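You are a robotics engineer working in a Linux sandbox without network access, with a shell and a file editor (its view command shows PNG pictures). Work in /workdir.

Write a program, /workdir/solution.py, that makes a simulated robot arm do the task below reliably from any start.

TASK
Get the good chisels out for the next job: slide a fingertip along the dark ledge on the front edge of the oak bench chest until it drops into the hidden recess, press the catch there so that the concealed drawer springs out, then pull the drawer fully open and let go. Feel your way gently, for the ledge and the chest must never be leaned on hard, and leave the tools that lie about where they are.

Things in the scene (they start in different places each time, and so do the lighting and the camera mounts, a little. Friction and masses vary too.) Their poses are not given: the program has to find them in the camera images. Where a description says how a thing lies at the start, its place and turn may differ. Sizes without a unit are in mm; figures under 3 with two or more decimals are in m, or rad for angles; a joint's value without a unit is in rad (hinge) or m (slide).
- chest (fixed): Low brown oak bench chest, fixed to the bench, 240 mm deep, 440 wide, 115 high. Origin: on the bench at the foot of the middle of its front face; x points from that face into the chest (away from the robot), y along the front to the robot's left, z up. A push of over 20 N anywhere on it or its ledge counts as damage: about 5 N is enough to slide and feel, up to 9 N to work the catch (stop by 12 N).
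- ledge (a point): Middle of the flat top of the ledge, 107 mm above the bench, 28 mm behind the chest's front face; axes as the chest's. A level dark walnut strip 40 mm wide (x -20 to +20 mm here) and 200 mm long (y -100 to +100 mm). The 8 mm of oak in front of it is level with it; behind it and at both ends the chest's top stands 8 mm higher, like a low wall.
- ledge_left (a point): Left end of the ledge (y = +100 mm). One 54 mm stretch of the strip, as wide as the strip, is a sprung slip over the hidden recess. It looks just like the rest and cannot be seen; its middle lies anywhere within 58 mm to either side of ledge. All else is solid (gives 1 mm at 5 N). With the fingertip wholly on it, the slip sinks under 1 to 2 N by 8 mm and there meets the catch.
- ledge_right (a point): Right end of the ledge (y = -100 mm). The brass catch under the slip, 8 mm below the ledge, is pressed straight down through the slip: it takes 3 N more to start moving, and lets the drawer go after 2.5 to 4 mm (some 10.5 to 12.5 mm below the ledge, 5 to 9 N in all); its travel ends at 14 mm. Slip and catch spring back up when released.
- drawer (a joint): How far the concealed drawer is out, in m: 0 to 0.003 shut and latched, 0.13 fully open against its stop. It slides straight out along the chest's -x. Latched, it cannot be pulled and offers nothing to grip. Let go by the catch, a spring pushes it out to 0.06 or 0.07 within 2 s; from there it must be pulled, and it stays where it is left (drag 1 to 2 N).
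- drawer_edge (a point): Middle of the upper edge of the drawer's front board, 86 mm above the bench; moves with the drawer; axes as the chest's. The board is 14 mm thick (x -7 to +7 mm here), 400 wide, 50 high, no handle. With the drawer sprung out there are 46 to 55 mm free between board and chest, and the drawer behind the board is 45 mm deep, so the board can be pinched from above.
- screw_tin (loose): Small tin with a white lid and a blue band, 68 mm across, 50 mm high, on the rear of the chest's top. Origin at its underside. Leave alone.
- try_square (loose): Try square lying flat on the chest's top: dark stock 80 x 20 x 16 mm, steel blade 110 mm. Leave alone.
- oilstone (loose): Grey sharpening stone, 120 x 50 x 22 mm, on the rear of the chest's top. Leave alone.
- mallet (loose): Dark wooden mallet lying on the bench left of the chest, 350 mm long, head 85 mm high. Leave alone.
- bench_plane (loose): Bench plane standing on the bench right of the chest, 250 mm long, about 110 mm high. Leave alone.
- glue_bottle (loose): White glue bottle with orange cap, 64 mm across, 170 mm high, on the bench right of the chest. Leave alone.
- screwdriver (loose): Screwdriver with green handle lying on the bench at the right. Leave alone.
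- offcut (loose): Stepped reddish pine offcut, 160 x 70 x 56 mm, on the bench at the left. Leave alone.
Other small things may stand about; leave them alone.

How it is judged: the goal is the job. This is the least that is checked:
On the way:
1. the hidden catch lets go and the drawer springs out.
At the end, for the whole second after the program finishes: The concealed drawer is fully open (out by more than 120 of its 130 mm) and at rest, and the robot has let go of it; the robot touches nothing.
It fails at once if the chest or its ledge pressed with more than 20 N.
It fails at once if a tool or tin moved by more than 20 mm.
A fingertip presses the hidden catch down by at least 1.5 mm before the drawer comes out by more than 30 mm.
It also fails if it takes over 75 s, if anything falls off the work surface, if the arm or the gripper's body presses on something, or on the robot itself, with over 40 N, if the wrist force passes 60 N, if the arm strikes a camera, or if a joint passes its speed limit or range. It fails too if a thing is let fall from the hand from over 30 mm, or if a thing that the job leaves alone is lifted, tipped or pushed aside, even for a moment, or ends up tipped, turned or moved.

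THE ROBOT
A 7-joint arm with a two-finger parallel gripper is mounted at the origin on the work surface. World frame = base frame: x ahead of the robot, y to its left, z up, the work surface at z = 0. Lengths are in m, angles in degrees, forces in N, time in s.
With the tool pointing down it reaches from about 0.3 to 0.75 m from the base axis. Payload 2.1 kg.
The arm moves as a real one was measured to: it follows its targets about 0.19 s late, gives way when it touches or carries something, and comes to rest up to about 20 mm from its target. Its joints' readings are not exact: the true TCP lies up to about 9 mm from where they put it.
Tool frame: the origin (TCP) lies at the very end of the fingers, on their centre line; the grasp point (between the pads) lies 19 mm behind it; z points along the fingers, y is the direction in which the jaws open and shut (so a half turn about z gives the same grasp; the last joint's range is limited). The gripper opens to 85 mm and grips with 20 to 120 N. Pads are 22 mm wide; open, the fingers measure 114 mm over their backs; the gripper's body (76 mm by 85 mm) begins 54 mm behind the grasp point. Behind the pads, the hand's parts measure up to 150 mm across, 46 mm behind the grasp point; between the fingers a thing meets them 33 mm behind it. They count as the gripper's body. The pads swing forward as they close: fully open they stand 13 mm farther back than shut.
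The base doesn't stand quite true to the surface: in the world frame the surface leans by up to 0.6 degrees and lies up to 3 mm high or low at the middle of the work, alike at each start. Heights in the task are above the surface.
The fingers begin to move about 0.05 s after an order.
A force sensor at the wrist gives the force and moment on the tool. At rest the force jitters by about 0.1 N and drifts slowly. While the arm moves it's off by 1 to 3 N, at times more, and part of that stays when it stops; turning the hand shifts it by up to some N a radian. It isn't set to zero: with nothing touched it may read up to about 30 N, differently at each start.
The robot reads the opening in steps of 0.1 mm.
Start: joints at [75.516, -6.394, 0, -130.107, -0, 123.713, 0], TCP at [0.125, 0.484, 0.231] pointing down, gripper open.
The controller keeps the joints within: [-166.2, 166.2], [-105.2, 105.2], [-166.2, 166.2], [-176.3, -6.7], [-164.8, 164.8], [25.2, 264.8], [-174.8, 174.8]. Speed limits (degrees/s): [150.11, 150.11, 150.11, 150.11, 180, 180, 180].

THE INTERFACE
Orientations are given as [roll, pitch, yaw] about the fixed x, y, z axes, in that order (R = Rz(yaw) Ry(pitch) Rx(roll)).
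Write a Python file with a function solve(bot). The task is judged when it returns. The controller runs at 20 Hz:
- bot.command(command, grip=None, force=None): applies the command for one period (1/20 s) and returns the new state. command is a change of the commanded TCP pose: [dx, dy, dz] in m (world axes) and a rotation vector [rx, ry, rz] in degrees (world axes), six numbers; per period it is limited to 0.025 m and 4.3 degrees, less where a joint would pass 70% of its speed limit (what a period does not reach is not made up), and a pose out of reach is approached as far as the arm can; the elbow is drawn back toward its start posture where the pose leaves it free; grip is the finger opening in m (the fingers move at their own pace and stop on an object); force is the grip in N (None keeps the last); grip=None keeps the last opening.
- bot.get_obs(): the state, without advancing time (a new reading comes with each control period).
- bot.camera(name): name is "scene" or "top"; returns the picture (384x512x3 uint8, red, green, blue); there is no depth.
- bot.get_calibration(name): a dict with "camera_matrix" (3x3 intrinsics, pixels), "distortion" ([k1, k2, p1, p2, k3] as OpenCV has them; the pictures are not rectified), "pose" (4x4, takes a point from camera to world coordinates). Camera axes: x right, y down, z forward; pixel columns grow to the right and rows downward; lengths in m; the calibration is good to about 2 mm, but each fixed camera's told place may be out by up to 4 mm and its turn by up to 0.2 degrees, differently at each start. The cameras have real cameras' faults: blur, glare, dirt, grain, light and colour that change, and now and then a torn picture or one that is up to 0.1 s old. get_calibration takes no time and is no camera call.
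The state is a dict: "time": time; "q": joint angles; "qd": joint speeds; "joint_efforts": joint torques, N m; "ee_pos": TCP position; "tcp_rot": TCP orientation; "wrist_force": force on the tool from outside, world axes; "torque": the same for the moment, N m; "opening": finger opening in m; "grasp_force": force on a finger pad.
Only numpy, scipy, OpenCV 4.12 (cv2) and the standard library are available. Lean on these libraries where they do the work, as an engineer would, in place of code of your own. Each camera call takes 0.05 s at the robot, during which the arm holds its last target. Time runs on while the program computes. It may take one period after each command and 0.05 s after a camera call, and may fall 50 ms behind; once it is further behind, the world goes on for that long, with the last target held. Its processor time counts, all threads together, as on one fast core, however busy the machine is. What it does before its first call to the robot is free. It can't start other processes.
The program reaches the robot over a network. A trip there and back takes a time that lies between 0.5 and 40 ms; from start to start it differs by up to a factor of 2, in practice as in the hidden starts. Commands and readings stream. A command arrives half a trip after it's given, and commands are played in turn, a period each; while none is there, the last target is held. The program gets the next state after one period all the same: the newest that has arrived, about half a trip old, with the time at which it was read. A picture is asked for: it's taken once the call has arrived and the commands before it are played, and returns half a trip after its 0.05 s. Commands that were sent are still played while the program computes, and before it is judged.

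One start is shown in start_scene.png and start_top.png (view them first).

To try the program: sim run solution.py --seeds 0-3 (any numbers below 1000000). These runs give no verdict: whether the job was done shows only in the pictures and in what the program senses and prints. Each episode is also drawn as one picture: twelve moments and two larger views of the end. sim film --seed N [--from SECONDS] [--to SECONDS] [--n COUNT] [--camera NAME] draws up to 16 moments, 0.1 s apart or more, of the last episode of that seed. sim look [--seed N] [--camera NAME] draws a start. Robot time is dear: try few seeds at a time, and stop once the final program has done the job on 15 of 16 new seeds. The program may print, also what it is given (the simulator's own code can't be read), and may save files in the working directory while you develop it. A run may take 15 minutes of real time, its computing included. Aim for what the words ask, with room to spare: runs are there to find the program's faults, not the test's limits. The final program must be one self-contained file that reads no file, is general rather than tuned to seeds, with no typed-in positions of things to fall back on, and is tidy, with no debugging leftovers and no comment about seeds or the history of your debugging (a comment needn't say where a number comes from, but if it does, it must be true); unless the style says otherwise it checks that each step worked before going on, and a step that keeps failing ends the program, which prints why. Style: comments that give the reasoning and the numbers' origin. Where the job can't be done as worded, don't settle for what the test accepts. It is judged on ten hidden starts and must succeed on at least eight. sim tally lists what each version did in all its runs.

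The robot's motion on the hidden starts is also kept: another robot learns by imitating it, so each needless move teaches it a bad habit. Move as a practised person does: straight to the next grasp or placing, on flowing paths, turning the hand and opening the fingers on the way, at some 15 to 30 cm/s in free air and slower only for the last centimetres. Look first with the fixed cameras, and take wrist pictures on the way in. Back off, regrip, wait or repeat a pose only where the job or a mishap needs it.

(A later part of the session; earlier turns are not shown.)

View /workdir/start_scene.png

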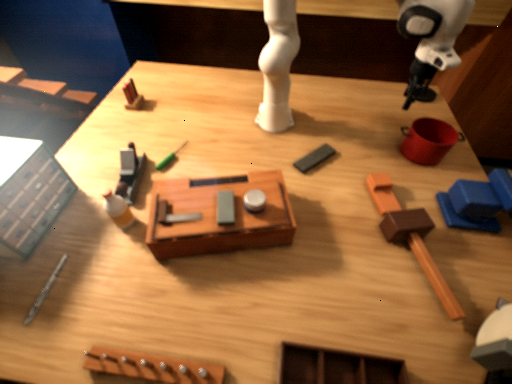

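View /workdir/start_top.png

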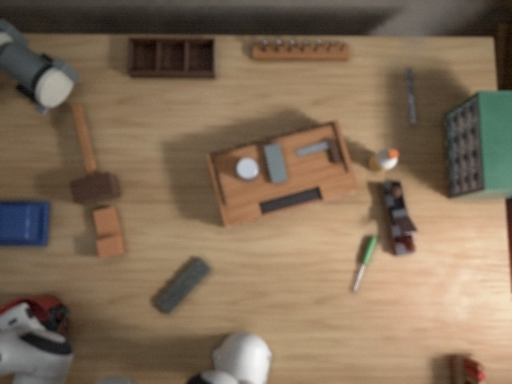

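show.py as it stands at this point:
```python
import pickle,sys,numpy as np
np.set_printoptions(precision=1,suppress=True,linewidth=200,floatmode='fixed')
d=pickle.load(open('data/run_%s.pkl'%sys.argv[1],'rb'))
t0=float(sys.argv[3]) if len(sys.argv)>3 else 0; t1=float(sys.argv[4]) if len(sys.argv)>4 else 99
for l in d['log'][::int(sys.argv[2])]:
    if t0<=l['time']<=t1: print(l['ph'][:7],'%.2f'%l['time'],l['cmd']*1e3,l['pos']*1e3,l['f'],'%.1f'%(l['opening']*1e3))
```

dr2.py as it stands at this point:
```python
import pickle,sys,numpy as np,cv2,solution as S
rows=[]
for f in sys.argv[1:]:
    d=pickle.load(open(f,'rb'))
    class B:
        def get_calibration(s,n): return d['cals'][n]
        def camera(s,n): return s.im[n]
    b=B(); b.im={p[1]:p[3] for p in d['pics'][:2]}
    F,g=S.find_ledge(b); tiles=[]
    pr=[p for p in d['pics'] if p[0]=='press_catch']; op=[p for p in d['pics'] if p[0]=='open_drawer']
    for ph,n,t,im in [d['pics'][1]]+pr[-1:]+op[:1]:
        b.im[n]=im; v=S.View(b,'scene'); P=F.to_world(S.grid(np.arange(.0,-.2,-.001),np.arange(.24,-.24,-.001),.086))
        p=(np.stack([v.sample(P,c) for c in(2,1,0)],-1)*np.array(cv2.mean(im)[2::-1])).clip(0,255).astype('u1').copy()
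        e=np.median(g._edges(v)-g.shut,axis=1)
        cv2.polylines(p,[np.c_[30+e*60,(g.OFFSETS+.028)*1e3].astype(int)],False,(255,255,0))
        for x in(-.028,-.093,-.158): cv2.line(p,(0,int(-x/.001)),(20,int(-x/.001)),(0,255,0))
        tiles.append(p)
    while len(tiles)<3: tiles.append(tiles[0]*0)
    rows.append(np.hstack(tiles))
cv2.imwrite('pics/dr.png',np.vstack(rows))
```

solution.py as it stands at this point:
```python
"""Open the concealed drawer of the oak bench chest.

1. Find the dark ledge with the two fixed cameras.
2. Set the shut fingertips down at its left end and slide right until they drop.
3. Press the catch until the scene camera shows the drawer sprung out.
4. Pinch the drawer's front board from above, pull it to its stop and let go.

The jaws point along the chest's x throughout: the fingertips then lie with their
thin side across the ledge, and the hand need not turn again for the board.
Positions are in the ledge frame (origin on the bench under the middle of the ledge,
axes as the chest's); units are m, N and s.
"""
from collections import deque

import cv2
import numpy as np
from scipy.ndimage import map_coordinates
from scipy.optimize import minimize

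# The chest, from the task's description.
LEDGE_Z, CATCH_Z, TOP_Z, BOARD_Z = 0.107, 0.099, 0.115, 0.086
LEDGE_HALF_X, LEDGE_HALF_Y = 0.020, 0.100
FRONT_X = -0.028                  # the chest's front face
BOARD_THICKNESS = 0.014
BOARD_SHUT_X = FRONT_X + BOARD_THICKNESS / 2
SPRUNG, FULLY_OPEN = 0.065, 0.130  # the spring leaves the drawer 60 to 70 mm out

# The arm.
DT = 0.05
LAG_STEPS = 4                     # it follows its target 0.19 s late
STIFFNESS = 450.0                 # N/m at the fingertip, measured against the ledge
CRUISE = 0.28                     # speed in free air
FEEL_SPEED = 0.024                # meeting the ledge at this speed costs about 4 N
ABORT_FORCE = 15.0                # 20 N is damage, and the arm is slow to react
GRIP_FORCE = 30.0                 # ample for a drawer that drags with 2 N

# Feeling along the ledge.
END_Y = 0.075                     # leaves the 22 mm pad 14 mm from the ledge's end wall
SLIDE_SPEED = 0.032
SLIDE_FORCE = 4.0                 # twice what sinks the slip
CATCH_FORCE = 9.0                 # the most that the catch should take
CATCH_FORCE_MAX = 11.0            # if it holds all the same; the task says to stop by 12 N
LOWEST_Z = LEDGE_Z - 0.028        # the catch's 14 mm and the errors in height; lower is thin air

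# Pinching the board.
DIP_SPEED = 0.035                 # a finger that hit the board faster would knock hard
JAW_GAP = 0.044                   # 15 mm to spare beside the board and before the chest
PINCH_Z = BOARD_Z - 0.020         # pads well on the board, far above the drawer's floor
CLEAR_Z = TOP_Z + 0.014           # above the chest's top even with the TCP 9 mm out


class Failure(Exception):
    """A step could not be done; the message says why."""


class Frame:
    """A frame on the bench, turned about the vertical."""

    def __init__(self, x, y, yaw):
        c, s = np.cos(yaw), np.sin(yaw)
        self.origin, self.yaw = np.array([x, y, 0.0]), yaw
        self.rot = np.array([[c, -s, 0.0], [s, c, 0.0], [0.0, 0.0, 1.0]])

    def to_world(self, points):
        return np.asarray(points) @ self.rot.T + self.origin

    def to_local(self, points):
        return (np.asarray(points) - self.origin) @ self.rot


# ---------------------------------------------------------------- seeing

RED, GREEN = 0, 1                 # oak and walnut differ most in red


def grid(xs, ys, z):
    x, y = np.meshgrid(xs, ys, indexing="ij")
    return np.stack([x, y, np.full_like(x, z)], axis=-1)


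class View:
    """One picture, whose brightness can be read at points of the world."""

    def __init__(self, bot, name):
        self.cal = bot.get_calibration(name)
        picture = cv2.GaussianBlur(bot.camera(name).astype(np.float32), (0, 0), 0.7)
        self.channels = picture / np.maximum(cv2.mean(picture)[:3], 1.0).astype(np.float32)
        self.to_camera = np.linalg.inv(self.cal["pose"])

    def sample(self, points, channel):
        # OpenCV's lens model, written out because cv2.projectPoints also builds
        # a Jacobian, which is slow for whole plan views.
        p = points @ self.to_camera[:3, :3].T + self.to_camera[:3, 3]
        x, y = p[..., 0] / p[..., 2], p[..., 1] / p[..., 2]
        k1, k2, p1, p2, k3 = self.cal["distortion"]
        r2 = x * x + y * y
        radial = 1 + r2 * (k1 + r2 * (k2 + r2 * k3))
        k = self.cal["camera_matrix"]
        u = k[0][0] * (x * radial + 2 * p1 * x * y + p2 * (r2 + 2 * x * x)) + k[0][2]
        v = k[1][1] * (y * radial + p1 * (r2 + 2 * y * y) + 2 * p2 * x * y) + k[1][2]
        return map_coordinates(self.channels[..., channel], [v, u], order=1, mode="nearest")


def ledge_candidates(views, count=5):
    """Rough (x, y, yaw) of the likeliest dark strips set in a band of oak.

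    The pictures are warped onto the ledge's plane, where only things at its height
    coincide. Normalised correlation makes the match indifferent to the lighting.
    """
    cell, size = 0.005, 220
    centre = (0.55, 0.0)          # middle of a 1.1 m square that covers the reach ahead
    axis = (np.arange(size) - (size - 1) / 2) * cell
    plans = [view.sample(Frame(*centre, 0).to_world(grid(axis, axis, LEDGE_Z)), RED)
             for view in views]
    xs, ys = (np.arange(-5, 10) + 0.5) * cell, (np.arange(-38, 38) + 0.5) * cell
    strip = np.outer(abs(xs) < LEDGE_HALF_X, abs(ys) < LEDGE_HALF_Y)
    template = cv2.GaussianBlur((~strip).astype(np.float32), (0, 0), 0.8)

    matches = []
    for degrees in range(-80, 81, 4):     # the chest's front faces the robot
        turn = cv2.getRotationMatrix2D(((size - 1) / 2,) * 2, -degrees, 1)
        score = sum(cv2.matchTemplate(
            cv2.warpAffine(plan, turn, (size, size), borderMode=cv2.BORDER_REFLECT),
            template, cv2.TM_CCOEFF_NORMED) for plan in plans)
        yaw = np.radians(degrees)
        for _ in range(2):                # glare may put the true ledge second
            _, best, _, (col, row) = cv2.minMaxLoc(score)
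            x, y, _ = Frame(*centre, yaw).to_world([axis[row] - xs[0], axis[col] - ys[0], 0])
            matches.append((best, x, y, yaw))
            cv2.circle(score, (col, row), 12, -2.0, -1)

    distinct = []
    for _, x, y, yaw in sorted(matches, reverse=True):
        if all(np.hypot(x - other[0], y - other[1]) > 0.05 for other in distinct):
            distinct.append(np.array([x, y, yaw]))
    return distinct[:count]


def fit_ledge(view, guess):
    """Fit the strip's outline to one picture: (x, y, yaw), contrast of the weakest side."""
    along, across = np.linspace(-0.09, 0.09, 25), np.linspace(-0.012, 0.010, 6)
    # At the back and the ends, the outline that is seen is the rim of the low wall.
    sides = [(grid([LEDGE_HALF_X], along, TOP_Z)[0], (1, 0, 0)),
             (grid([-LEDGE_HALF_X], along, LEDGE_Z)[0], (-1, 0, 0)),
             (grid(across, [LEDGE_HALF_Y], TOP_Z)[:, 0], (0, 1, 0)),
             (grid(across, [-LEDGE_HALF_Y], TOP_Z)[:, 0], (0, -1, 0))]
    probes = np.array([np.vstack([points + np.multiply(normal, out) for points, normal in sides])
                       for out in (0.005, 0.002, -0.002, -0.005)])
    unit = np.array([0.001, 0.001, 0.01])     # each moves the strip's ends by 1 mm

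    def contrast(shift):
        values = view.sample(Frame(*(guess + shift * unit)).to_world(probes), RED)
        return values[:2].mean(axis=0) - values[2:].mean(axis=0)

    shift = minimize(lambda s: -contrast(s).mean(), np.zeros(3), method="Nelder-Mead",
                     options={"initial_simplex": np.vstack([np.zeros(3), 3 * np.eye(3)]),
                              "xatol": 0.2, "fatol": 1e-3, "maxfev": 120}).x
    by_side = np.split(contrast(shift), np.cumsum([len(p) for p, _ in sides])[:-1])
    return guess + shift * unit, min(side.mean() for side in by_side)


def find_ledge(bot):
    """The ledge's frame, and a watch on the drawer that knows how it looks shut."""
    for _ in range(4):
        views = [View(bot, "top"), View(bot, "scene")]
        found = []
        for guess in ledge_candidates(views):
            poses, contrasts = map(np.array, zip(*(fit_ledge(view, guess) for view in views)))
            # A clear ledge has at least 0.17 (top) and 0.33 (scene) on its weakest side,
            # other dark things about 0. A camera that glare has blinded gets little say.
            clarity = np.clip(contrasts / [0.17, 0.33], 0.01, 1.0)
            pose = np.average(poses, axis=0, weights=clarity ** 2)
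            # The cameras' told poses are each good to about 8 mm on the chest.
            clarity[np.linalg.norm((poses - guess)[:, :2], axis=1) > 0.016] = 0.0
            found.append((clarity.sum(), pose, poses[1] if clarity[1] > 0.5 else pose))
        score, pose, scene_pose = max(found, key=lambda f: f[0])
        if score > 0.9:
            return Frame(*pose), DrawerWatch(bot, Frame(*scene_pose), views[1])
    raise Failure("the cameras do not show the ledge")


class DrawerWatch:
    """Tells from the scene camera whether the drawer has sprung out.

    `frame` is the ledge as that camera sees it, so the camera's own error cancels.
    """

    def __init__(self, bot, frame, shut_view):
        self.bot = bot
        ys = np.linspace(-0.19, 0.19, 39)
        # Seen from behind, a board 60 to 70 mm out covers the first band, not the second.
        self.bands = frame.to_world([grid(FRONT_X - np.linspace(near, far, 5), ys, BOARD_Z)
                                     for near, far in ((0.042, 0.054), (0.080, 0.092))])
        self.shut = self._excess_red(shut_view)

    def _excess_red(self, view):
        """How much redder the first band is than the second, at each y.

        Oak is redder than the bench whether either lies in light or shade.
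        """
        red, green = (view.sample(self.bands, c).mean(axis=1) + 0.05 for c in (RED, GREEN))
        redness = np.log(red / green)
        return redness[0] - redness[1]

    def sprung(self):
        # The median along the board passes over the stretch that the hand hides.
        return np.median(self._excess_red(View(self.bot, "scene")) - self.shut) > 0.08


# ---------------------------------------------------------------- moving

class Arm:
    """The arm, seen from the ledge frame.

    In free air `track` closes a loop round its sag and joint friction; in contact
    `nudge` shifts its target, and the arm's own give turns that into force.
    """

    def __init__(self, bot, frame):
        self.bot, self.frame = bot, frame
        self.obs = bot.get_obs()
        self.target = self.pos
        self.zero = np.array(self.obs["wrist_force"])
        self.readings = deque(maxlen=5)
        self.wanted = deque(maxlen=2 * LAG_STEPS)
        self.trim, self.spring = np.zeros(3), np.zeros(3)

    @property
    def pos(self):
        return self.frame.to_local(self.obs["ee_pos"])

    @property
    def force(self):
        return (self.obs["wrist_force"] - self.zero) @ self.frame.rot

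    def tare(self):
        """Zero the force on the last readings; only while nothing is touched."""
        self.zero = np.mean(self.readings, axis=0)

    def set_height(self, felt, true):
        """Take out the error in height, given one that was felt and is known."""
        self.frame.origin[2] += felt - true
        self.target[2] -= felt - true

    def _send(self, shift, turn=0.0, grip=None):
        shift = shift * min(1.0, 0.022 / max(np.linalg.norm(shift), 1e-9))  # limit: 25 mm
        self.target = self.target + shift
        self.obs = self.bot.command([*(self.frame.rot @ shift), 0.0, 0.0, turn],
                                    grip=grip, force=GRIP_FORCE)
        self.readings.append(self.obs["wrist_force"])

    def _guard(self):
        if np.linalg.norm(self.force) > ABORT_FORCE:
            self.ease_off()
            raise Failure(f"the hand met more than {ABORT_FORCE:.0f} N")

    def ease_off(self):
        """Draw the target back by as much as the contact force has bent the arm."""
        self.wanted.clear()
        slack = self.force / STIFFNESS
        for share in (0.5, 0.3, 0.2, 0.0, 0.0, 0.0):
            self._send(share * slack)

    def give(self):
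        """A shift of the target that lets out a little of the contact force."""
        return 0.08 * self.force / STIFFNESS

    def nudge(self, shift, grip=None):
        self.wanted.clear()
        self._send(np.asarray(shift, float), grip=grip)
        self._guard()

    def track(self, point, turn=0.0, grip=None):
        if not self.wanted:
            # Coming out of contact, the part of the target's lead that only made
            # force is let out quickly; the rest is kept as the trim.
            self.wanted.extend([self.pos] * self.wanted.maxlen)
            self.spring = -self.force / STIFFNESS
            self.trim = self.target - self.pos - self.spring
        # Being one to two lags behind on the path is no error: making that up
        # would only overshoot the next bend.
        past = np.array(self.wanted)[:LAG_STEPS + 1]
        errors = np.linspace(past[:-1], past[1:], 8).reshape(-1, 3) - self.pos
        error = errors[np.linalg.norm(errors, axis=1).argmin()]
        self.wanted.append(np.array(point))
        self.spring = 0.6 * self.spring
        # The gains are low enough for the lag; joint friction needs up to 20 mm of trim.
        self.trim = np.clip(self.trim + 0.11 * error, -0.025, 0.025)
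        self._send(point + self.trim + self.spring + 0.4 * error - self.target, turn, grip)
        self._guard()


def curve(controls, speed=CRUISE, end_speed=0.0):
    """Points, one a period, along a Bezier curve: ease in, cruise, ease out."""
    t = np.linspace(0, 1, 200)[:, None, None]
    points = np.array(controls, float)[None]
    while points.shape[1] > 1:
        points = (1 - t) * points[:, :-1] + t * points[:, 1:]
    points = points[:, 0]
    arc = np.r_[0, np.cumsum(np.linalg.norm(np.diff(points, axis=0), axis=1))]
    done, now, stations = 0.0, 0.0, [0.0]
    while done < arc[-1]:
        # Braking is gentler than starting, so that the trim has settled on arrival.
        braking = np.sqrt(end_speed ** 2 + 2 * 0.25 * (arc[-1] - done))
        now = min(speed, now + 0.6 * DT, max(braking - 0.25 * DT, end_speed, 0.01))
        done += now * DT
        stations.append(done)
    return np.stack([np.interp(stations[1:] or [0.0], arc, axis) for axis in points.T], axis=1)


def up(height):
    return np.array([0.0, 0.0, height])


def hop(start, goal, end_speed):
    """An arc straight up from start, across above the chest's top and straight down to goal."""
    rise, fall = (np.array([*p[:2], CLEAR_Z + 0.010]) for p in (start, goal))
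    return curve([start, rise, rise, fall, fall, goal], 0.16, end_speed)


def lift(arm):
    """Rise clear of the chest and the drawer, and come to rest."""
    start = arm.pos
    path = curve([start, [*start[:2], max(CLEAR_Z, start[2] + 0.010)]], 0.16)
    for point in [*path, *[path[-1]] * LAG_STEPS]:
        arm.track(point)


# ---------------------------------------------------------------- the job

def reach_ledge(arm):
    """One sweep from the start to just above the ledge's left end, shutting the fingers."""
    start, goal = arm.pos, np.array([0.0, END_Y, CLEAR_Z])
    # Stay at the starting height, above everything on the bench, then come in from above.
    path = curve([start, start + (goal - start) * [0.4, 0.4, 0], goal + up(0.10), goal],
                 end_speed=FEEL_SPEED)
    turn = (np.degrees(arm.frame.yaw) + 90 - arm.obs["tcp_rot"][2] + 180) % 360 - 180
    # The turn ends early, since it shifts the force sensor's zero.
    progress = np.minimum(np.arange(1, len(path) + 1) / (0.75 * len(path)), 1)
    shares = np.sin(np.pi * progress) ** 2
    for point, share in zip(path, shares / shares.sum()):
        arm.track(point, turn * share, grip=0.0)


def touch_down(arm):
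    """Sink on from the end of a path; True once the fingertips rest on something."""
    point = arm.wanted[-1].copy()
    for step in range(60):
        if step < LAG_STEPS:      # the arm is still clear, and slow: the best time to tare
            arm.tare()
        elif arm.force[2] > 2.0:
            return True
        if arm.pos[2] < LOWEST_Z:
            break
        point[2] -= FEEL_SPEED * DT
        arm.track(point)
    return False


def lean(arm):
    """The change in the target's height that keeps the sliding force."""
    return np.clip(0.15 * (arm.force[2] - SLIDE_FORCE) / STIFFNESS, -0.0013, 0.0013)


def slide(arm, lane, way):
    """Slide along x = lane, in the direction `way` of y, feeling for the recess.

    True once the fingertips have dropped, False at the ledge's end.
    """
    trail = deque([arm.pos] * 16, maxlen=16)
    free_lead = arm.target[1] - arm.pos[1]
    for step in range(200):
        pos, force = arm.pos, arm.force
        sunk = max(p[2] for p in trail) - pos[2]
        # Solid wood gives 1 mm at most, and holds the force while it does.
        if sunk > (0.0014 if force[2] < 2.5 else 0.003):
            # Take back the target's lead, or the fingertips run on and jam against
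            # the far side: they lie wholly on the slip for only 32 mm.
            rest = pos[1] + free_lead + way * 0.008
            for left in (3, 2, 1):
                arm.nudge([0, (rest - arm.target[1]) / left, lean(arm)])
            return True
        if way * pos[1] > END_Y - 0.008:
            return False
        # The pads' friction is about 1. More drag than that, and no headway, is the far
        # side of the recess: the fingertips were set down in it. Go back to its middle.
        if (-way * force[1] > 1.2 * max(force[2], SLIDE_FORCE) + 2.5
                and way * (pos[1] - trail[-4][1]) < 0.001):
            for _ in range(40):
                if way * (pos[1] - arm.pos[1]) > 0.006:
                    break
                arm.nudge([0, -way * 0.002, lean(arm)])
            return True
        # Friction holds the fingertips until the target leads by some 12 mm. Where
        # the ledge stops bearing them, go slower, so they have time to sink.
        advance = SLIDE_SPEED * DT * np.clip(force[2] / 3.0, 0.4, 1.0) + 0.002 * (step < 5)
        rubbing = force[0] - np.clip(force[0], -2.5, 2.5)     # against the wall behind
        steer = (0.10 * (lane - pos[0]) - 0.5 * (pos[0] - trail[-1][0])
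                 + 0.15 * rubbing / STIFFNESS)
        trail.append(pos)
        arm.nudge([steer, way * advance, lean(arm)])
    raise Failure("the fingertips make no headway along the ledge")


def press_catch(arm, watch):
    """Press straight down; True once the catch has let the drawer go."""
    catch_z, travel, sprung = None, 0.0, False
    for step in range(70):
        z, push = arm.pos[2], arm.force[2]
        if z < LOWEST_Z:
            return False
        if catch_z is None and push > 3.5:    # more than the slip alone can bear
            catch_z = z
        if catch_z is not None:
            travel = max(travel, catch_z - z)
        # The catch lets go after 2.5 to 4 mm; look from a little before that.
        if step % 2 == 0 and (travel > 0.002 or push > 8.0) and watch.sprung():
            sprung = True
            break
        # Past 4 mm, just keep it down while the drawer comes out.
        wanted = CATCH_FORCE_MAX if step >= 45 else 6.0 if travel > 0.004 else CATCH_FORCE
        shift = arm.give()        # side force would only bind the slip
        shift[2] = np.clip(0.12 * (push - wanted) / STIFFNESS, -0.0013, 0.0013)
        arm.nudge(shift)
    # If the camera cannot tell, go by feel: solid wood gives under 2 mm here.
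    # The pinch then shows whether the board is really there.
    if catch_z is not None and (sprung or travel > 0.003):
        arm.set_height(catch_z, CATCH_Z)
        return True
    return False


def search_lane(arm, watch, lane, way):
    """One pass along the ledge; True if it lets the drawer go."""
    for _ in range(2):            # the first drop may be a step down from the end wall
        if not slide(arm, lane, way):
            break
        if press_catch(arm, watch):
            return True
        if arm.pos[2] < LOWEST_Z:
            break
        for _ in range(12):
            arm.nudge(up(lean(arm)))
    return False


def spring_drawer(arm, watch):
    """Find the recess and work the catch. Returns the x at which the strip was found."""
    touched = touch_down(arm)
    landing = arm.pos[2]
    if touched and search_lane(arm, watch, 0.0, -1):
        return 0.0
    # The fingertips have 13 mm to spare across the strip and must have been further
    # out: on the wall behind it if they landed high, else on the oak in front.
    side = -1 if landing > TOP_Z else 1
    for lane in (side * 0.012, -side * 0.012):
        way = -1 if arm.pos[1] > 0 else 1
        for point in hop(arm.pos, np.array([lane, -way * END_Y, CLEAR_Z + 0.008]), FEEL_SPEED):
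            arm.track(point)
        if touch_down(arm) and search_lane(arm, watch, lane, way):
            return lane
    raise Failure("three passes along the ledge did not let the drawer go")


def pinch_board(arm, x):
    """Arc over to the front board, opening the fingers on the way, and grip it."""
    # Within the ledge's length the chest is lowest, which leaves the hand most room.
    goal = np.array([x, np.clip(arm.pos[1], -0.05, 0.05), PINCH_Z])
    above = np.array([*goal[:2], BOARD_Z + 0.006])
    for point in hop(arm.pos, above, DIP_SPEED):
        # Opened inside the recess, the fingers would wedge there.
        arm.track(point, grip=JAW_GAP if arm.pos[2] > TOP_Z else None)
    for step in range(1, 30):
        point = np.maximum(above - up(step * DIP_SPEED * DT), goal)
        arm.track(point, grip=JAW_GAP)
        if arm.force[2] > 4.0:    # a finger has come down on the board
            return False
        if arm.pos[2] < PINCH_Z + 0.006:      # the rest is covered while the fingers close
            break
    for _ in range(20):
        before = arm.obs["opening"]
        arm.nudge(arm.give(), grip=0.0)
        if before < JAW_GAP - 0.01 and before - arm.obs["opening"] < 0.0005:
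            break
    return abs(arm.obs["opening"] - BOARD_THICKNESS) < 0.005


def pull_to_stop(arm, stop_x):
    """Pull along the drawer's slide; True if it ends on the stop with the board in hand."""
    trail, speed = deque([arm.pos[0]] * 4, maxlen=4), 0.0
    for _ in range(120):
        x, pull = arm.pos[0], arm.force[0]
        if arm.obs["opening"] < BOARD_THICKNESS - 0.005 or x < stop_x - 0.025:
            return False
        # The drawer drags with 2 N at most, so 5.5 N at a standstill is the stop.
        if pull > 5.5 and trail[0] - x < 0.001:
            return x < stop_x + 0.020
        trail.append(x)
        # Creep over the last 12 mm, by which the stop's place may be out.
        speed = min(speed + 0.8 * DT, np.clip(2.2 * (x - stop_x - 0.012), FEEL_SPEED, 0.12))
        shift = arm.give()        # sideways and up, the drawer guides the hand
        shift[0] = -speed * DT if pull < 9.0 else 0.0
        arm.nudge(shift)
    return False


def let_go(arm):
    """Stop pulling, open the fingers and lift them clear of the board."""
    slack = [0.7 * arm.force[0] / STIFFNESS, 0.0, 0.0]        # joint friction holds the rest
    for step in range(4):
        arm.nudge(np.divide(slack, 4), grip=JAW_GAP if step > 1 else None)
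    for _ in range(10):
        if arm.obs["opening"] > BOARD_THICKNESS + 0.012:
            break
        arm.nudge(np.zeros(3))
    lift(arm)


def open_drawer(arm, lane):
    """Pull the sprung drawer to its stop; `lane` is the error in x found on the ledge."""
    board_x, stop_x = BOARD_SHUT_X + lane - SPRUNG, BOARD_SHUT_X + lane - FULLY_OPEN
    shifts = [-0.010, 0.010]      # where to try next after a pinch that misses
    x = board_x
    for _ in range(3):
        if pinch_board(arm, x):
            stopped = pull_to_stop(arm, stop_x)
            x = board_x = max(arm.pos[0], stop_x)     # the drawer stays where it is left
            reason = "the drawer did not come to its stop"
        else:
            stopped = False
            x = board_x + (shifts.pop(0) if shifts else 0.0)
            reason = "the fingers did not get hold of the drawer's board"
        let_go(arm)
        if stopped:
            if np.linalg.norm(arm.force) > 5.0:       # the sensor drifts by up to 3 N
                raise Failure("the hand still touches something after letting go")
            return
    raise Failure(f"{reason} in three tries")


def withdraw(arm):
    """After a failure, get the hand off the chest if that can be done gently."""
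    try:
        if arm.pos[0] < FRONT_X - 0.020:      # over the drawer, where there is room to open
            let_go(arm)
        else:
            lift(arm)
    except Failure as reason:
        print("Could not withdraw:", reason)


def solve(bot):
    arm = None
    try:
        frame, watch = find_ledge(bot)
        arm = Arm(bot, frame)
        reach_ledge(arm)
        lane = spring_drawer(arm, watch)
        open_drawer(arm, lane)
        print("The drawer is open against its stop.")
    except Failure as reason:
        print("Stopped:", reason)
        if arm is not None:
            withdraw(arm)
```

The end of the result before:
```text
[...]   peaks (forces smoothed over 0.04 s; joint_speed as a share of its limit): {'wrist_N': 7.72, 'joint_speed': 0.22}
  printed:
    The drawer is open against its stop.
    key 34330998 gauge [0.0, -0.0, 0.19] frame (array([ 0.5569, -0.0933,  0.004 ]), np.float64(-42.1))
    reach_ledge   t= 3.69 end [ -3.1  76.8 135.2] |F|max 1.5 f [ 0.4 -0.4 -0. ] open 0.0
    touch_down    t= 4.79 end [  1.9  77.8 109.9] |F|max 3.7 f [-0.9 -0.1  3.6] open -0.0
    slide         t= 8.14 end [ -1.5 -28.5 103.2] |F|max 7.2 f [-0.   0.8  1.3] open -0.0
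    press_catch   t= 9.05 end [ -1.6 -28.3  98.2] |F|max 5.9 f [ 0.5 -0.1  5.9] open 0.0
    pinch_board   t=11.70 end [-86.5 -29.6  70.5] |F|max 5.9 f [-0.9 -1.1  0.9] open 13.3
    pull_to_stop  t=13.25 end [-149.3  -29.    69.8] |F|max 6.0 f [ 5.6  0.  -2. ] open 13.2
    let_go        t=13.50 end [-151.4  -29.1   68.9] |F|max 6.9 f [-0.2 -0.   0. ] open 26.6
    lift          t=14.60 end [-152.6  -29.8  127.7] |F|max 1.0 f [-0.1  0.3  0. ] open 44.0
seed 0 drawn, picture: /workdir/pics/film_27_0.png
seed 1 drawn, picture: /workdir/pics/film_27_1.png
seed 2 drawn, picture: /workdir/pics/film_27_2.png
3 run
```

```bash
cd /workdir; cat > dr2.py <<'E'
import pickle,sys,numpy as np,cv2,solution as S
rows=[]
for f in sys.argv[1:]:
    d=pickle.load(open(f,'rb'))
    class B:
        def get_calibration(s,n): return d['cals'][n]
        def camera(s,n): return s.im[n]
    b=B(); b.im={p[1]:p[3] for p in d['pics'][:2]}
    F,g=S.find_ledge(b); tiles=[]
    pr=[p for p in d['pics'] if p[0]=='press_catch']; sc=[p for p in d['pics'] if p[1]=='scene']
    for ph,n,t,im in pr[:1]+pr[-1:]+sc[-1:]:
        b.im[n]=im; v=S.View(b,'scene'); P=F.to_world(S.grid(np.arange(.0,-.2,-.00125),np.arange(.24,-.24,-.00125),.086))
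        p=(np.stack([v.sample(P,c) for c in(2,1,0)],-1)*np.array(cv2.mean(im)[2::-1])); p=(p*255/np.percentile(p,98)).clip(0,255).astype('u1').copy()
        for x in(-.028,-.093,-.158): cv2.line(p,(0,int(-x/.00125)),(45,int(-x/.00125)),(0,255,0))
        tiles.append(p)
    cv2.putText(tiles[0],f[9:-4],(50,150),0,.5,(255,0,0))
    rows.append(np.hstack(tiles))
cv2.imwrite('pics/dr.png',np.vstack(rows))
E
python3 dr2.py data/run_34869593.pkl data/run_33363733.pkl data/run_34330998.pkl; python3 show.py 34869593 1 4.3 6.8;python3 show.py 34869593 1 8.6 10.5
```

View /workdir/pics/dr.png

```text
touch_d 4.31 [  4.4  73.7 106.6] [  3.2  76.2 111.8] [ 0.1  0.1 -0.0] 0.0
touch_d 4.36 [  4.0  73.6 105.5] [  3.2  75.9 110.7] [-0.1  0.2 -0.0] 0.0
touch_d 4.41 [  3.6  73.6 104.2] [  3.2  75.7 109.6] [-0.2  0.8  1.2] 0.0
touch_d 4.46 [  3.2  73.6 103.1] [  3.3  75.8 108.8] [-0.8  0.3  3.8] -0.0
slide 4.51 [  2.9  70.0 103.0] [  3.3  75.7 108.5] [-1.5  0.4  5.1] -0.0
slide 4.56 [  2.6  66.4 103.4] [  3.3  75.7 108.4] [-1.5  1.2  5.7] -0.0
slide 4.61 [  2.3  62.8 103.9] [  3.2  75.6 108.2] [-1.8  2.5  6.5] -0.0
slide 4.66 [  1.9  59.2 104.8] [  3.2  75.4 108.1] [-1.6  4.0  6.9] -0.0
slide 4.71 [  1.6  55.6 105.7] [  3.2  75.3 108.1] [-1.6  5.2  6.6] -0.0
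slide 4.76 [  1.3  54.0 106.6] [  3.3  75.1 108.3] [-1.8  6.3  5.8] -0.0
slide 4.81 [  1.0  52.4 107.2] [  3.3  74.6 108.5] [-0.8  5.7  5.0] -0.0
slide 4.86 [  0.6  50.8 107.5] [  3.3  73.1 108.6] [-0.2  5.0  4.4] -0.0
slide 4.91 [  0.3  49.2 107.6] [  3.3  70.7 108.7] [0.4 3.9 3.9] -0.0
slide 4.96 [ -0.0  47.6 107.6] [  3.2  67.4 108.8] [0.1 3.5 3.4] -0.0
slide 5.01 [ -0.3  46.0 107.4] [  2.9  63.6 108.7] [0.5 2.7 3.1] -0.0
slide 5.06 [ -0.4  44.4 107.1] [  2.5  60.0 108.6] [0.3 2.2 2.7] -0.0
slide 5.11 [ -0.5  43.0 106.7] [  2.1  56.7 108.6] [-0.3  2.2  2.3] -0.0
slide 5.16 [ -0.5  41.8 106.1] [  1.6  53.3 108.4] [-0.7  0.7  0.5] 0.0
slide 5.21 [ -0.4  41.1 104.9] [  0.9  50.0 108.2] [0.0 0.3 0.9] 0.0
slide 5.26 [ -0.2  40.5 103.9] [  0.4  47.2 108.0] [0.1 0.2 1.3] 0.0
slide 5.31 [  0.1  39.8 103.0] [ -0.0  45.1 107.7] [0.3 0.4 0.7] 0.0
slide 5.36 [  0.3  39.2 101.9] [ -0.3  43.7 107.4] [0.1 0.9 1.4] 0.0
slide 5.41 [  0.5  38.5 101.0] [ -0.5  43.0 107.0] [0.0 1.1 1.2] 0.0
slide 5.46 [  0.5  36.6 100.1] [ -0.5  42.6 106.5] [-0.2  0.8  1.4] 0.0
slide 5.51 [ 0.5 34.7 99.2] [ -0.5  42.5 105.8] [-0.1  1.1  1.5] 0.0
slide 5.56 [ 0.5 32.8 98.4] [ -0.5  42.4 105.1] [0.0 1.5 1.6] -0.0
press_c 5.61 [ 0.5 33.1 97.1] [ -0.5  42.0 104.1] [0.0 1.8 1.6] -0.0
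press_c 5.66 [ 0.5 33.4 95.8] [ -0.5  41.1 103.2] [0.2 1.6 1.6] -0.0
press_c 5.71 [ 0.5 33.7 94.5] [ -0.5  40.1 102.2] [0.2 1.0 1.9] -0.0
press_c 5.76 [ 0.5 33.9 93.2] [ -0.5  40.0 101.5] [-0.7  2.2  5.1] -0.0
press_c 5.81 [ 0.4 34.3 92.1] [ -0.5  40.0 101.4] [-1.3  2.3  5.6] -0.0
press_c 5.86 [ 0.2 34.7 91.2] [ -0.5  40.0 101.3] [-1.3  2.0  5.5] -0.0
press_c 5.91 [-0.1 35.0 90.3] [ -0.5  40.1 101.3] [-1.3  1.8  5.5] -0.0
press_c 5.96 [-0.3 35.4 89.4] [ -0.5  40.1 101.1] [-1.3  1.7  5.6] -0.0
press_c 6.01 [-0.5 35.7 88.5] [ -0.5  40.1 100.8] [-1.3  1.7  5.9] -0.0
press_c 6.06 [-0.8 36.0 87.7] [ -0.5  40.1 100.5] [-1.1  1.5  5.9] -0.0
press_c 6.11 [-1.0 36.2 86.8] [ -0.5  40.1 100.0] [-0.9  1.4  5.2] -0.0
press_c 6.16 [-1.1 36.5 85.8] [-0.6 40.1 99.2] [-0.6  1.3  4.5] -0.0
pinch_b 6.26 [-1.7 37.6 88.8] [-0.6 40.2 94.6] [-1.1  1.0  6.0] -0.0
pinch_b 6.31 [-2.0 38.3 95.2] [-0.6 40.2 94.1] [-0.9  1.0  5.8] -0.0
pinch_b 6.36 [ -2.3  38.7 101.7] [-0.5 40.2 94.2] [-1.4  1.0  6.1] -0.0
pinch_b 6.41 [ -2.8  38.9 108.8] [-0.3 40.2 94.8] [-3.3  1.1  5.8] -0.0
pinch_b 6.46 [ -4.4  39.1 116.6] [-0.2 40.2 96.0] [-4.4  1.0  4.7] -0.0
pinch_b 6.51 [ -8.4  39.2 123.5] [-0.2 40.2 98.0] [-4.1  0.8  3.6] -0.0
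pinch_b 6.56 [-14.7  39.2 128.2] [ -0.1  40.1 101.3] [-1.9  0.1  0.6] -0.0
pinch_b 6.61 [-22.3  39.3 131.1] [  0.4  39.9 105.4] [-0.4  0.6  0.4] -0.0
pinch_b 6.66 [-30.5  39.4 132.9] [  0.2  39.6 110.1] [1.5 0.3 0.3] -0.0
pinch_b 6.71 [-38.6  39.6 133.6] [ -1.3  39.0 114.7] [1.6 0.2 1.0] 0.0
pinch_b 6.76 [-46.3  40.0 133.9] [ -4.7  38.4 118.7] [0.7 0.1 1.0] 0.0
pinch_b 8.61 [-80.4  38.6  70.7] [-88.2  40.6  69.6] [-0.1  0.0  0.2] 23.2
pinch_b 8.66 [-80.4  38.6  70.8] [-86.9  40.6  70.0] [ 2.7 -0.8 -2.9] 15.8
pinch_b 8.71 [-79.9  38.5  70.2] [-86.3  40.6  70.2] [-1.4 -1.4  3.7] 13.3
pinch_b 8.76 [-80.2  38.2  70.9] [-86.3  40.6  70.2] [-0.8 -0.1  0.8] 13.3
pull_to 8.81 [-82.2  38.2  71.1] [-86.3  40.6  70.2] [-1.0 -0.1  1.5] 13.3
pull_to 8.86 [-86.2  38.2  71.3] [-86.3  40.6  70.2] [-1.0  0.0  1.5] 13.3
pull_to 8.91 [-92.0  38.2  71.6] [-86.3  40.5  70.2] [-1.0  0.2  2.0] 13.3
pull_to 8.96 [-97.8  38.3  71.9] [-86.3  40.5  70.2] [-0.8  0.7  2.3] 13.3
pull_to 9.01 [-103.6   38.4   72.4] [-86.4  40.6  70.1] [1.4 0.8 1.8] 13.3
pull_to 9.06 [-109.4   38.5   72.7] [-86.7  40.5  70.1] [1.7 0.9 2.8] 13.3
pull_to 9.11 [-115.1   38.7   73.2] [-87.7  40.5  70.1] [2.2 0.9 3.1] 13.3
pull_to 9.16 [-120.8   38.8   73.7] [-90.0  40.6  70.1] [2.9 1.1 3.1] 13.3
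pull_to 9.21 [-126.2   39.0   74.3] [-93.4  40.6  70.1] [2.1 0.6 2.2] 13.3
pull_to 9.26 [-131.2   39.1   74.6] [-97.9  40.6  70.1] [2.6 0.9 2.3] 13.3
pull_to 9.31 [-135.7   39.3   75.1] [-103.0   40.6   70.1] [2.2 0.4 1.2] 13.3
pull_to 9.36 [-139.6   39.4   75.3] [-108.7   40.6   70.1] [2.4 1.1 0.9] 13.3
pull_to 9.41 [-143.0   39.5   75.4] [-114.4   40.6   70.1] [1.5 0.6 1.2] 13.3
pull_to 9.46 [-145.7   39.7   75.6] [-120.0   40.6   70.1] [1.6 0.2 0.4] 13.3
pull_to 9.51 [-147.8   39.7   75.7] [-125.4   40.7   70.1] [ 1.3  0.5 -0.5] 13.3
pull_to 9.56 [-149.3   39.8   75.6] [-130.2   40.7   70.1] [ 1.5  0.1 -0.8] 13.3
pull_to 9.61 [-150.5   39.8   75.5] [-134.4   40.7   70.1] [ 1.7 -0.3 -0.3] 13.3
pull_to 9.66 [-151.7   39.7   75.4] [-138.0   40.7   70.1] [ 1.2 -0.6 -0.8] 13.3
pull_to 9.71 [-152.9   39.6   75.3] [-140.9   40.7   70.0] [ 0.9 -0.1 -1.3] 13.3
pull_to 9.76 [-154.1   39.6   75.1] [-143.2   40.7   70.0] [ 1.2 -0.2 -0.9] 13.3
pull_to 9.81 [-155.3   39.6   74.9] [-144.9   40.7   70.1] [ 1.1 -0.3 -0.7] 13.3
pull_to 9.86 [-156.5   39.5   74.8] [-146.4   40.7   70.0] [ 0.9 -0.1 -0.5] 13.3
pull_to 9.91 [-157.7   39.5   74.7] [-147.2   40.7   70.1] [ 4.9  0.7 -7.7] 13.3
pull_to 9.96 [-158.9   39.6   73.3] [-147.2   40.8   70.0] [ 4.4 -0.5 -4.0] 13.3
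pull_to 10.01 [-160.1   39.6   72.6] [-147.2   40.8   70.0] [ 3.9 -0.3 -1.8] 13.3
pull_to 10.06 [-161.3   39.5   72.3] [-147.2   40.8   70.0] [ 4.3  0.0 -0.5] 13.3
pull_to 10.11 [-162.5   39.5   72.2] [-147.2   40.8   70.0] [ 4.5  0.0 -0.2] 13.3
pull_to 10.16 [-163.7   39.5   72.2] [-147.2   40.8   69.9] [ 5.3  0.2 -0.4] 13.3
pull_to 10.21 [-164.9   39.5   72.1] [-147.2   40.8   69.9] [ 5.9  0.1 -0.8] 13.3
let_go 10.26 [-162.6   39.5   72.1] [-147.3   40.8   69.9] [ 6.5  0.1 -1.0] 13.3
let_go 10.31 [-160.3   39.5   72.1] [-147.2   40.8   69.9] [ 6.8 -0.4 -1.4] 13.3
let_go 10.36 [-158.0   39.5   72.1] [-147.2   40.9   70.0] [ 6.2 -0.5 -1.0] 13.3
let_go 10.41 [-155.7   39.5   72.1] [-148.0   40.8   69.5] [-0.3  0.7  0.7] 19.3
let_go 10.46 [-155.7   39.5   72.1] [-149.7   40.6   68.6] [-0.2  0.4  0.0] 26.6
```

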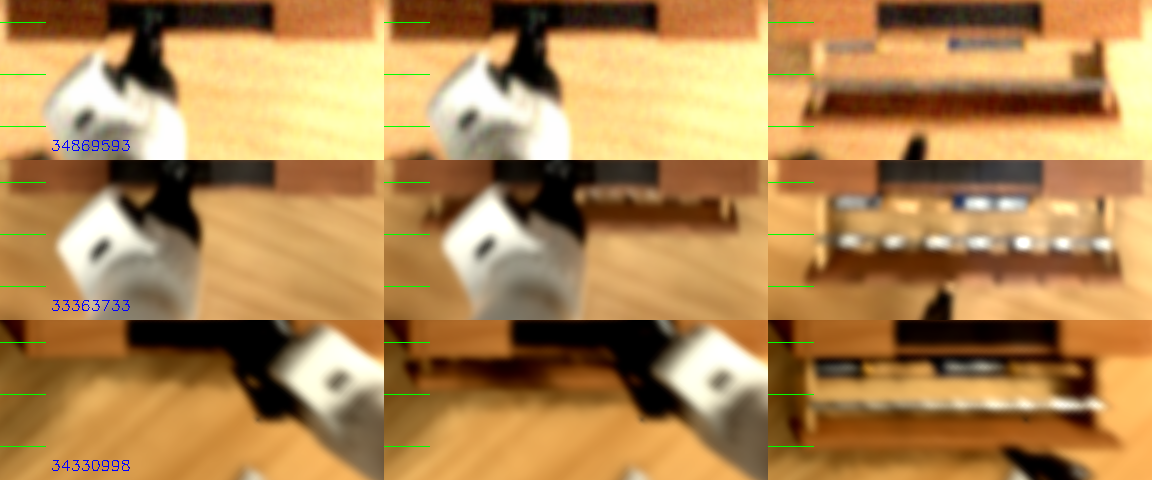

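```bash
cd /workdir; python3 - <<'E'
s=open('solution.py').read()
def rep(a,b,new):
    global s
    i=s.index(a); j=s.index(b,i); s=s[:i]+new+s[j:]
def sub(a,b):
    global s
    assert a in s,a
    s=s.replace(a,b)
rep('class DrawerWatch:','# ---------------------------------------------------------------- moving','''class DrawerWatch:
    """Watches with the scene camera for the drawer to spring out while the hand presses.

    It is made as the press begins: the hand and its shadow then stay as they are in
    the first picture, and what changes in front of the chest is the drawer.
    """

    def __init__(self, bot, frame):
        self.bot = bot
        ys = np.linspace(-0.19, 0.19, 77)
        # Seen from behind, a board 60 to 70 mm out covers the first band, not the second.
        self.bands = frame.to_world([grid(FRONT_X - np.linspace(near, far, 5), ys, BOARD_Z)
                                     for near, far in ((0.040, 0.052), (0.082, 0.094))])
        self.shut = self._excess_red()

    def _excess_red(self):
        """How much redder the first band is than the second, at each y.

        Oak is redder than the bench whether either lies in light or shade.
        """
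        view = View(self.bot, "scene")
        red, green = (view.sample(self.bands, c).mean(axis=1) + 0.05 for c in (RED, GREEN))
        redness = np.log(red / green)
        return redness[0] - redness[1]

    def sprung(self):
        # The hand may hide half the board, hence the upper third of the changes.
        # A second picture has to agree, in case the first was torn.
        return all(np.percentile(self._excess_red() - self.shut, 67) > 0.09 for _ in range(2))


''')
sub('''    """The ledge's frame, and a watch on the drawer that knows how it looks shut."""''','''    """The ledge's frame, from the strip that is clearest in both cameras."""''')
sub("found.append((clarity.sum(), pose, poses[1] if clarity[1] > 0.5 else pose))","found.append((clarity.sum(), pose))")
sub("score, pose, scene_pose = max","score, pose = max")
sub("return Frame(*pose), DrawerWatch(bot, Frame(*scene_pose), views[1])","return Frame(*pose)")
sub("def press_catch(arm, watch):","def press_catch(arm):")
sub("    catch_z, travel, sprung = None","    watch = DrawerWatch(arm.bot, arm.frame)\n    catch_z, travel, sprung = None")
s=s.replace("(arm, watch, ","(arm, ").replace("(arm, watch)","(arm)")
sub("""        frame, watch = find_ledge(bot)
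        arm = Arm(bot, frame)""","        arm = Arm(bot, find_ledge(bot))")
sub("""        # Creep over the last 12 mm, by which the stop's place may be out.
        speed = min(speed + 0.8 * DT, np.clip(2.2 * (x - stop_x - 0.012), FEEL_SPEED, 0.12))""","""        # Slow to a creep 20 mm early: the arm lags, and the stop's place may be 10 mm out.
        speed = min(speed + 0.8 * DT, np.clip(2.2 * (x - stop_x - 0.020), FEEL_SPEED, 0.12))""")
sub("""        arm.nudge([steer, way * advance, lean(arm)])""","""        # The lead that drove the hand down would become force now that it has landed.
        arm.nudge([steer, way * advance, lean(arm) + 0.0015 * (step < 2)])""")
open('solution.py','w').write(s)
w=open('wrap.txt').read()
w=w.replace("def _r(self, v):\n    e=_ex(self, v)","def _r(self):\n    e=_ex(self)").replace("np.median(e-self.shut)","np.percentile(e-self.shut,67)").replace("'sprung',","'sprung','_excess_red',")
open('wrap.txt','w').write(w)
E
sed -i 's/F,g=S.find_ledge/F=S.find_ledge/' testvis.py dr2.py
cat solution.py wrap.txt > dev.py; sim run dev.py --seeds 5-10
```

```text
seed 5: ran (16.29 s, 0.07 s of it while the program computed)
  peaks (forces smoothed over 0.04 s; joint_speed as a share of its limit): {'wrist_N': 8.95, 'joint_speed': 0.19}
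  printed:
    The drawer is open against its stop.
    key 34256223 gauge [0.03, 0.02, 0.03, 0.86, 0.97] frame (array([0.5128, 0.1699, 0.0015]), np.float64(-15.5))
    reach_ledge   t= 2.77 end [ -1.3  76.6 132.5] |F|max 1.5 f [ 0.5 -0.1 -0.4] open 0.0
    touch_down    t= 3.98 end [  1.5  77.9 106.9] |F|max 3.7 f [-0.6 -0.6  3.6] open -0.0
    slide         t= 7.97 end [ -1.8 -49.8 100.9] |F|max 6.0 f [0.3 0.9 1.3] open 0.0
    press_catch   t= 9.08 end [ -1.8 -50.1  96.8] |F|max 9.3 f [-0.9 -0.8  9.2] open -0.0
    pinch_board   t=11.78 end [-85.3 -50.4  70.6] |F|max 9.4 f [-0.9 -1.1  1. ] open 13.2
    pull_to_stop  t=13.53 end [-146.7  -50.2   70.2] |F|max 6.0 f [ 5.5 -0.1 -2.4] open 13.2
    let_go        t=13.78 end [-148.6  -50.5   69.2] |F|max 6.2 f [-0.1 -0.2  0.3] open 26.6
    lift          t=14.88 end [-149.1  -51.   127.6] |F|max 1.0 f [-0.2 -0.2  0.5] open 44.0
seed 6: ran (14.21 s, 0.05 s of it while the program computed)
  peaks (forces smoothed over 0.04 s; joint_speed as a share of its limit): {'wrist_N': 8.39, 'joint_speed': 0.25}
  printed:
    The drawer is open against its stop.
    key 37061191 gauge [0.01, 0.01, 0.19, 0.3] frame (array([0.5523, 0.0307, 0.0024]), np.float64(-1.0))
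    reach_ledge   t= 3.10 end [ -1.   77.3 132.8] |F|max 1.8 f [-0.   0.4 -0.1] open 0.0
    touch_down    t= 4.25 end [  2.8  77.  108.3] |F|max 3.4 f [-0.8 -0.4  3.2] open -0.0
    slide         t= 5.90 end [ -2.1  22.6 103.5] |F|max 6.4 f [0.2 0.3 1. ] open 0.0
    press_catch   t= 6.96 end [-2.6 21.6 96.4] |F|max 6.2 f [ 0.1 -0.3  6.2] open 0.0
    pinch_board   t= 9.61 end [-87.3  21.   70.4] |F|max 6.3 f [-0.6 -0.2 -0.3] open 13.2
    pull_to_stop  t=11.46 end [-150.    21.8   70. ] |F|max 6.3 f [ 5.7  0.2 -2.8] open 13.2
    let_go        t=11.71 end [-151.8   21.5   69.2] |F|max 7.3 f [ 0.  -0.4  0.4] open 26.6
    lift          t=12.81 end [-152.8   21.4  129. ] |F|max 1.6 f [-0.2 -0.3 -0. ] open 44.0
seed 7: ran (14.03 s, 0.17 s of it while the program computed)
  peaks (forces smoothed over 0.04 s; joint_speed as a share of its limit): {'wrist_N': 7.64, 'joint_speed': 0.3}
  printed:
    The drawer is open against its stop.
    key 33095547 gauge [0.01, 0.01, 0.59, 1.23] frame (array([0.627 , 0.0417, 0.0028]), np.float64(8.9))
    reach_ledge   t= 3.38 end [ -0.2  78.  132.8] |F|max 2.0 f [ 0.2 -0.2  0.1] open 0.0
    touch_down    t= 4.53 end [  3.   75.9 108.5] |F|max 3.6 f [-0.8  0.2  3.5] open -0.0
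    slide         t= 5.78 end [ -0.7  33.8 103.5] |F|max 7.0 f [-0.1  0.8  1.2] open 0.0
    press_catch   t= 6.73 end [-1.3 32.8 97.2] |F|max 6.2 f [ 0.3 -0.2  6.2] open 0.0
    pinch_board   t= 9.43 end [-85.9  33.   70.7] |F|max 6.1 f [-0.9 -0.2 -0.3] open 13.2
    pull_to_stop  t=11.28 end [-148.1   33.6   70.3] |F|max 10.6 f [ 6.  -0.1 -0.7] open 13.2
    let_go        t=11.53 end [-150.4   33.6   68.9] |F|max 7.1 f [-0.7 -0.  -0.2] open 26.6
    lift          t=12.63 end [-152.4   33.9  126.3] |F|max 1.3 f [-0.   0.2  0. ] open 44.0
seed 8: ran (15.03 s, 0.07 s of it while the program computed)
  peaks (forces smoothed over 0.04 s; joint_speed as a share of its limit): {'wrist_N': 10.11, 'joint_speed': 0.33}
  printed:
    The drawer is open against its stop.
    key 36460269 gauge [0.02, 0.03, 0.48, 0.63] frame (array([ 0.5992, -0.0083,  0.0033]), np.float64(17.4))
    reach_ledge   t= 3.27 end [ -0.4  78.2 133.8] |F|max 1.9 f [ 0.6 -0.1 -0.5] open 0.0
    touch_down    t= 4.42 end [  3.3  75.5 108.7] |F|max 4.1 f [-1.1  0.3  4. ] open -0.0
    slide         t= 6.53 end [ -1.7  11.4 104.4] |F|max 7.3 f [-0.   0.4  1.2] open 0.0
    press_catch   t= 7.48 end [-1.7 10.8 96. ] |F|max 10.3 f [-3.2  0.9  9.8] open -0.0
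    pinch_board   t=10.18 end [-86.2  11.   70.7] |F|max 10.6 f [-1.4 -0.2  0.1] open 13.3
    pull_to_stop  t=12.28 end [-153.8   11.6   70.4] |F|max 10.1 f [ 5.7  0.2 -0.4] open 13.3
    let_go        t=12.53 end [-156.1   11.6   69.2] |F|max 6.8 f [-0.3  0.3 -0. ] open 26.7
    lift          t=13.63 end [-157.5   12.5  126.6] |F|max 1.3 f [-0.1  0.1  0.4] open 44.0
seed 9: ran (14.18 s, 0.07 s of it while the program computed)
  peaks (forces smoothed over 0.04 s; joint_speed as a share of its limit): {'wrist_N': 7.45, 'joint_speed': 0.31}
  printed:
    The drawer is open against its stop.
    key 34169431 gauge [0.01, 0.01, 0.2, 0.47] frame (array([0.5953, 0.0677, 0.0023]), np.float64(11.2))
    reach_ledge   t= 3.12 end [ -0.4  77.6 132.4] |F|max 1.7 f [ 0.1 -0.1 -0.3] open 0.0
    touch_down    t= 4.27 end [  3.1  76.  108.2] |F|max 3.6 f [-0.6  0.   3.6] open -0.0
    slide         t= 5.67 end [ -1.5  28.6 103.4] |F|max 7.0 f [0.3 0.5 1.5] open 0.0
    press_catch   t= 6.72 end [-2.  27.7 96.4] |F|max 6.3 f [-0.1  0.2  6.2] open 0.0
    pinch_board   t= 9.43 end [-87.   27.9  70.6] |F|max 6.4 f [-1.  -0.4  0.1] open 13.2
    pull_to_stop  t=11.43 end [-151.6   28.3   70.3] |F|max 10.8 f [ 5.8 -0.3 -0.5] open 13.2
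    let_go        t=11.68 end [-153.9   28.1   69. ] |F|max 6.6 f [-0.9  0.1 -0.1] open 26.6
    lift          t=12.78 end [-155.8   28.4  126.4] |F|max 1.3 f [-0.2 -0.1  0.6] open 44.0
seed 10: ran (13.97 s, 0.06 s of it while the program computed)
  peaks (forces smoothed over 0.04 s; joint_speed as a share of its limit): {'wrist_N': 7.89, 'joint_speed': 0.26}
  printed:
    The drawer is open against its stop.
    key 36924248 gauge [0.0, 0.0, 0.16, 0.34] frame (array([ 0.6815, -0.1181,  0.0047]), np.float64(-6.0))
    reach_ledge   t= 3.81 end [ -0.7  78.  131. ] |F|max 1.8 f [ 0.4 -0.3 -0. ] open 0.0
    touch_down    t= 4.81 end [ -0.4  75.9 110.7] |F|max 3.0 f [-1.2  0.3  2.7] open -0.0
    slide         t= 5.71 end [  2.1  49.7 106.8] |F|max 7.5 f [-0.4  1.4  1.3] open -0.0
    press_catch   t= 6.57 end [ 2.2 47.6 98.3] |F|max 6.5 f [-1.2  1.1  6.3] open -0.0
    pinch_board   t= 9.27 end [-86.   47.6  70.7] |F|max 6.8 f [-1.  -0.  -0.6] open 13.2
    pull_to_stop  t=11.22 end [-150.6   48.3   70.1] |F|max 5.8 f [ 5.6  0.3 -1.7] open 13.2
    let_go        t=11.47 end [-152.7   48.3   69.1] |F|max 6.8 f [-0.4  0.2 -0.1] open 26.4
    lift          t=12.57 end [-154.9   48.6  128. ] |F|max 1.1 f [-0.4  0.1  0.1] open 44.0
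seed 5 drawn, picture: /workdir/pics/film_33_5.png
seed 6 drawn, picture: /workdir/pics/film_33_6.png
seed 7 drawn, picture: /workdir/pics/film_33_7.png
seed 8 drawn, picture: /workdir/pics/film_33_8.png
seed 9 drawn, picture: /workdir/pics/film_33_9.png
seed 10 drawn, picture: /workdir/pics/film_33_10.png
6 run
```

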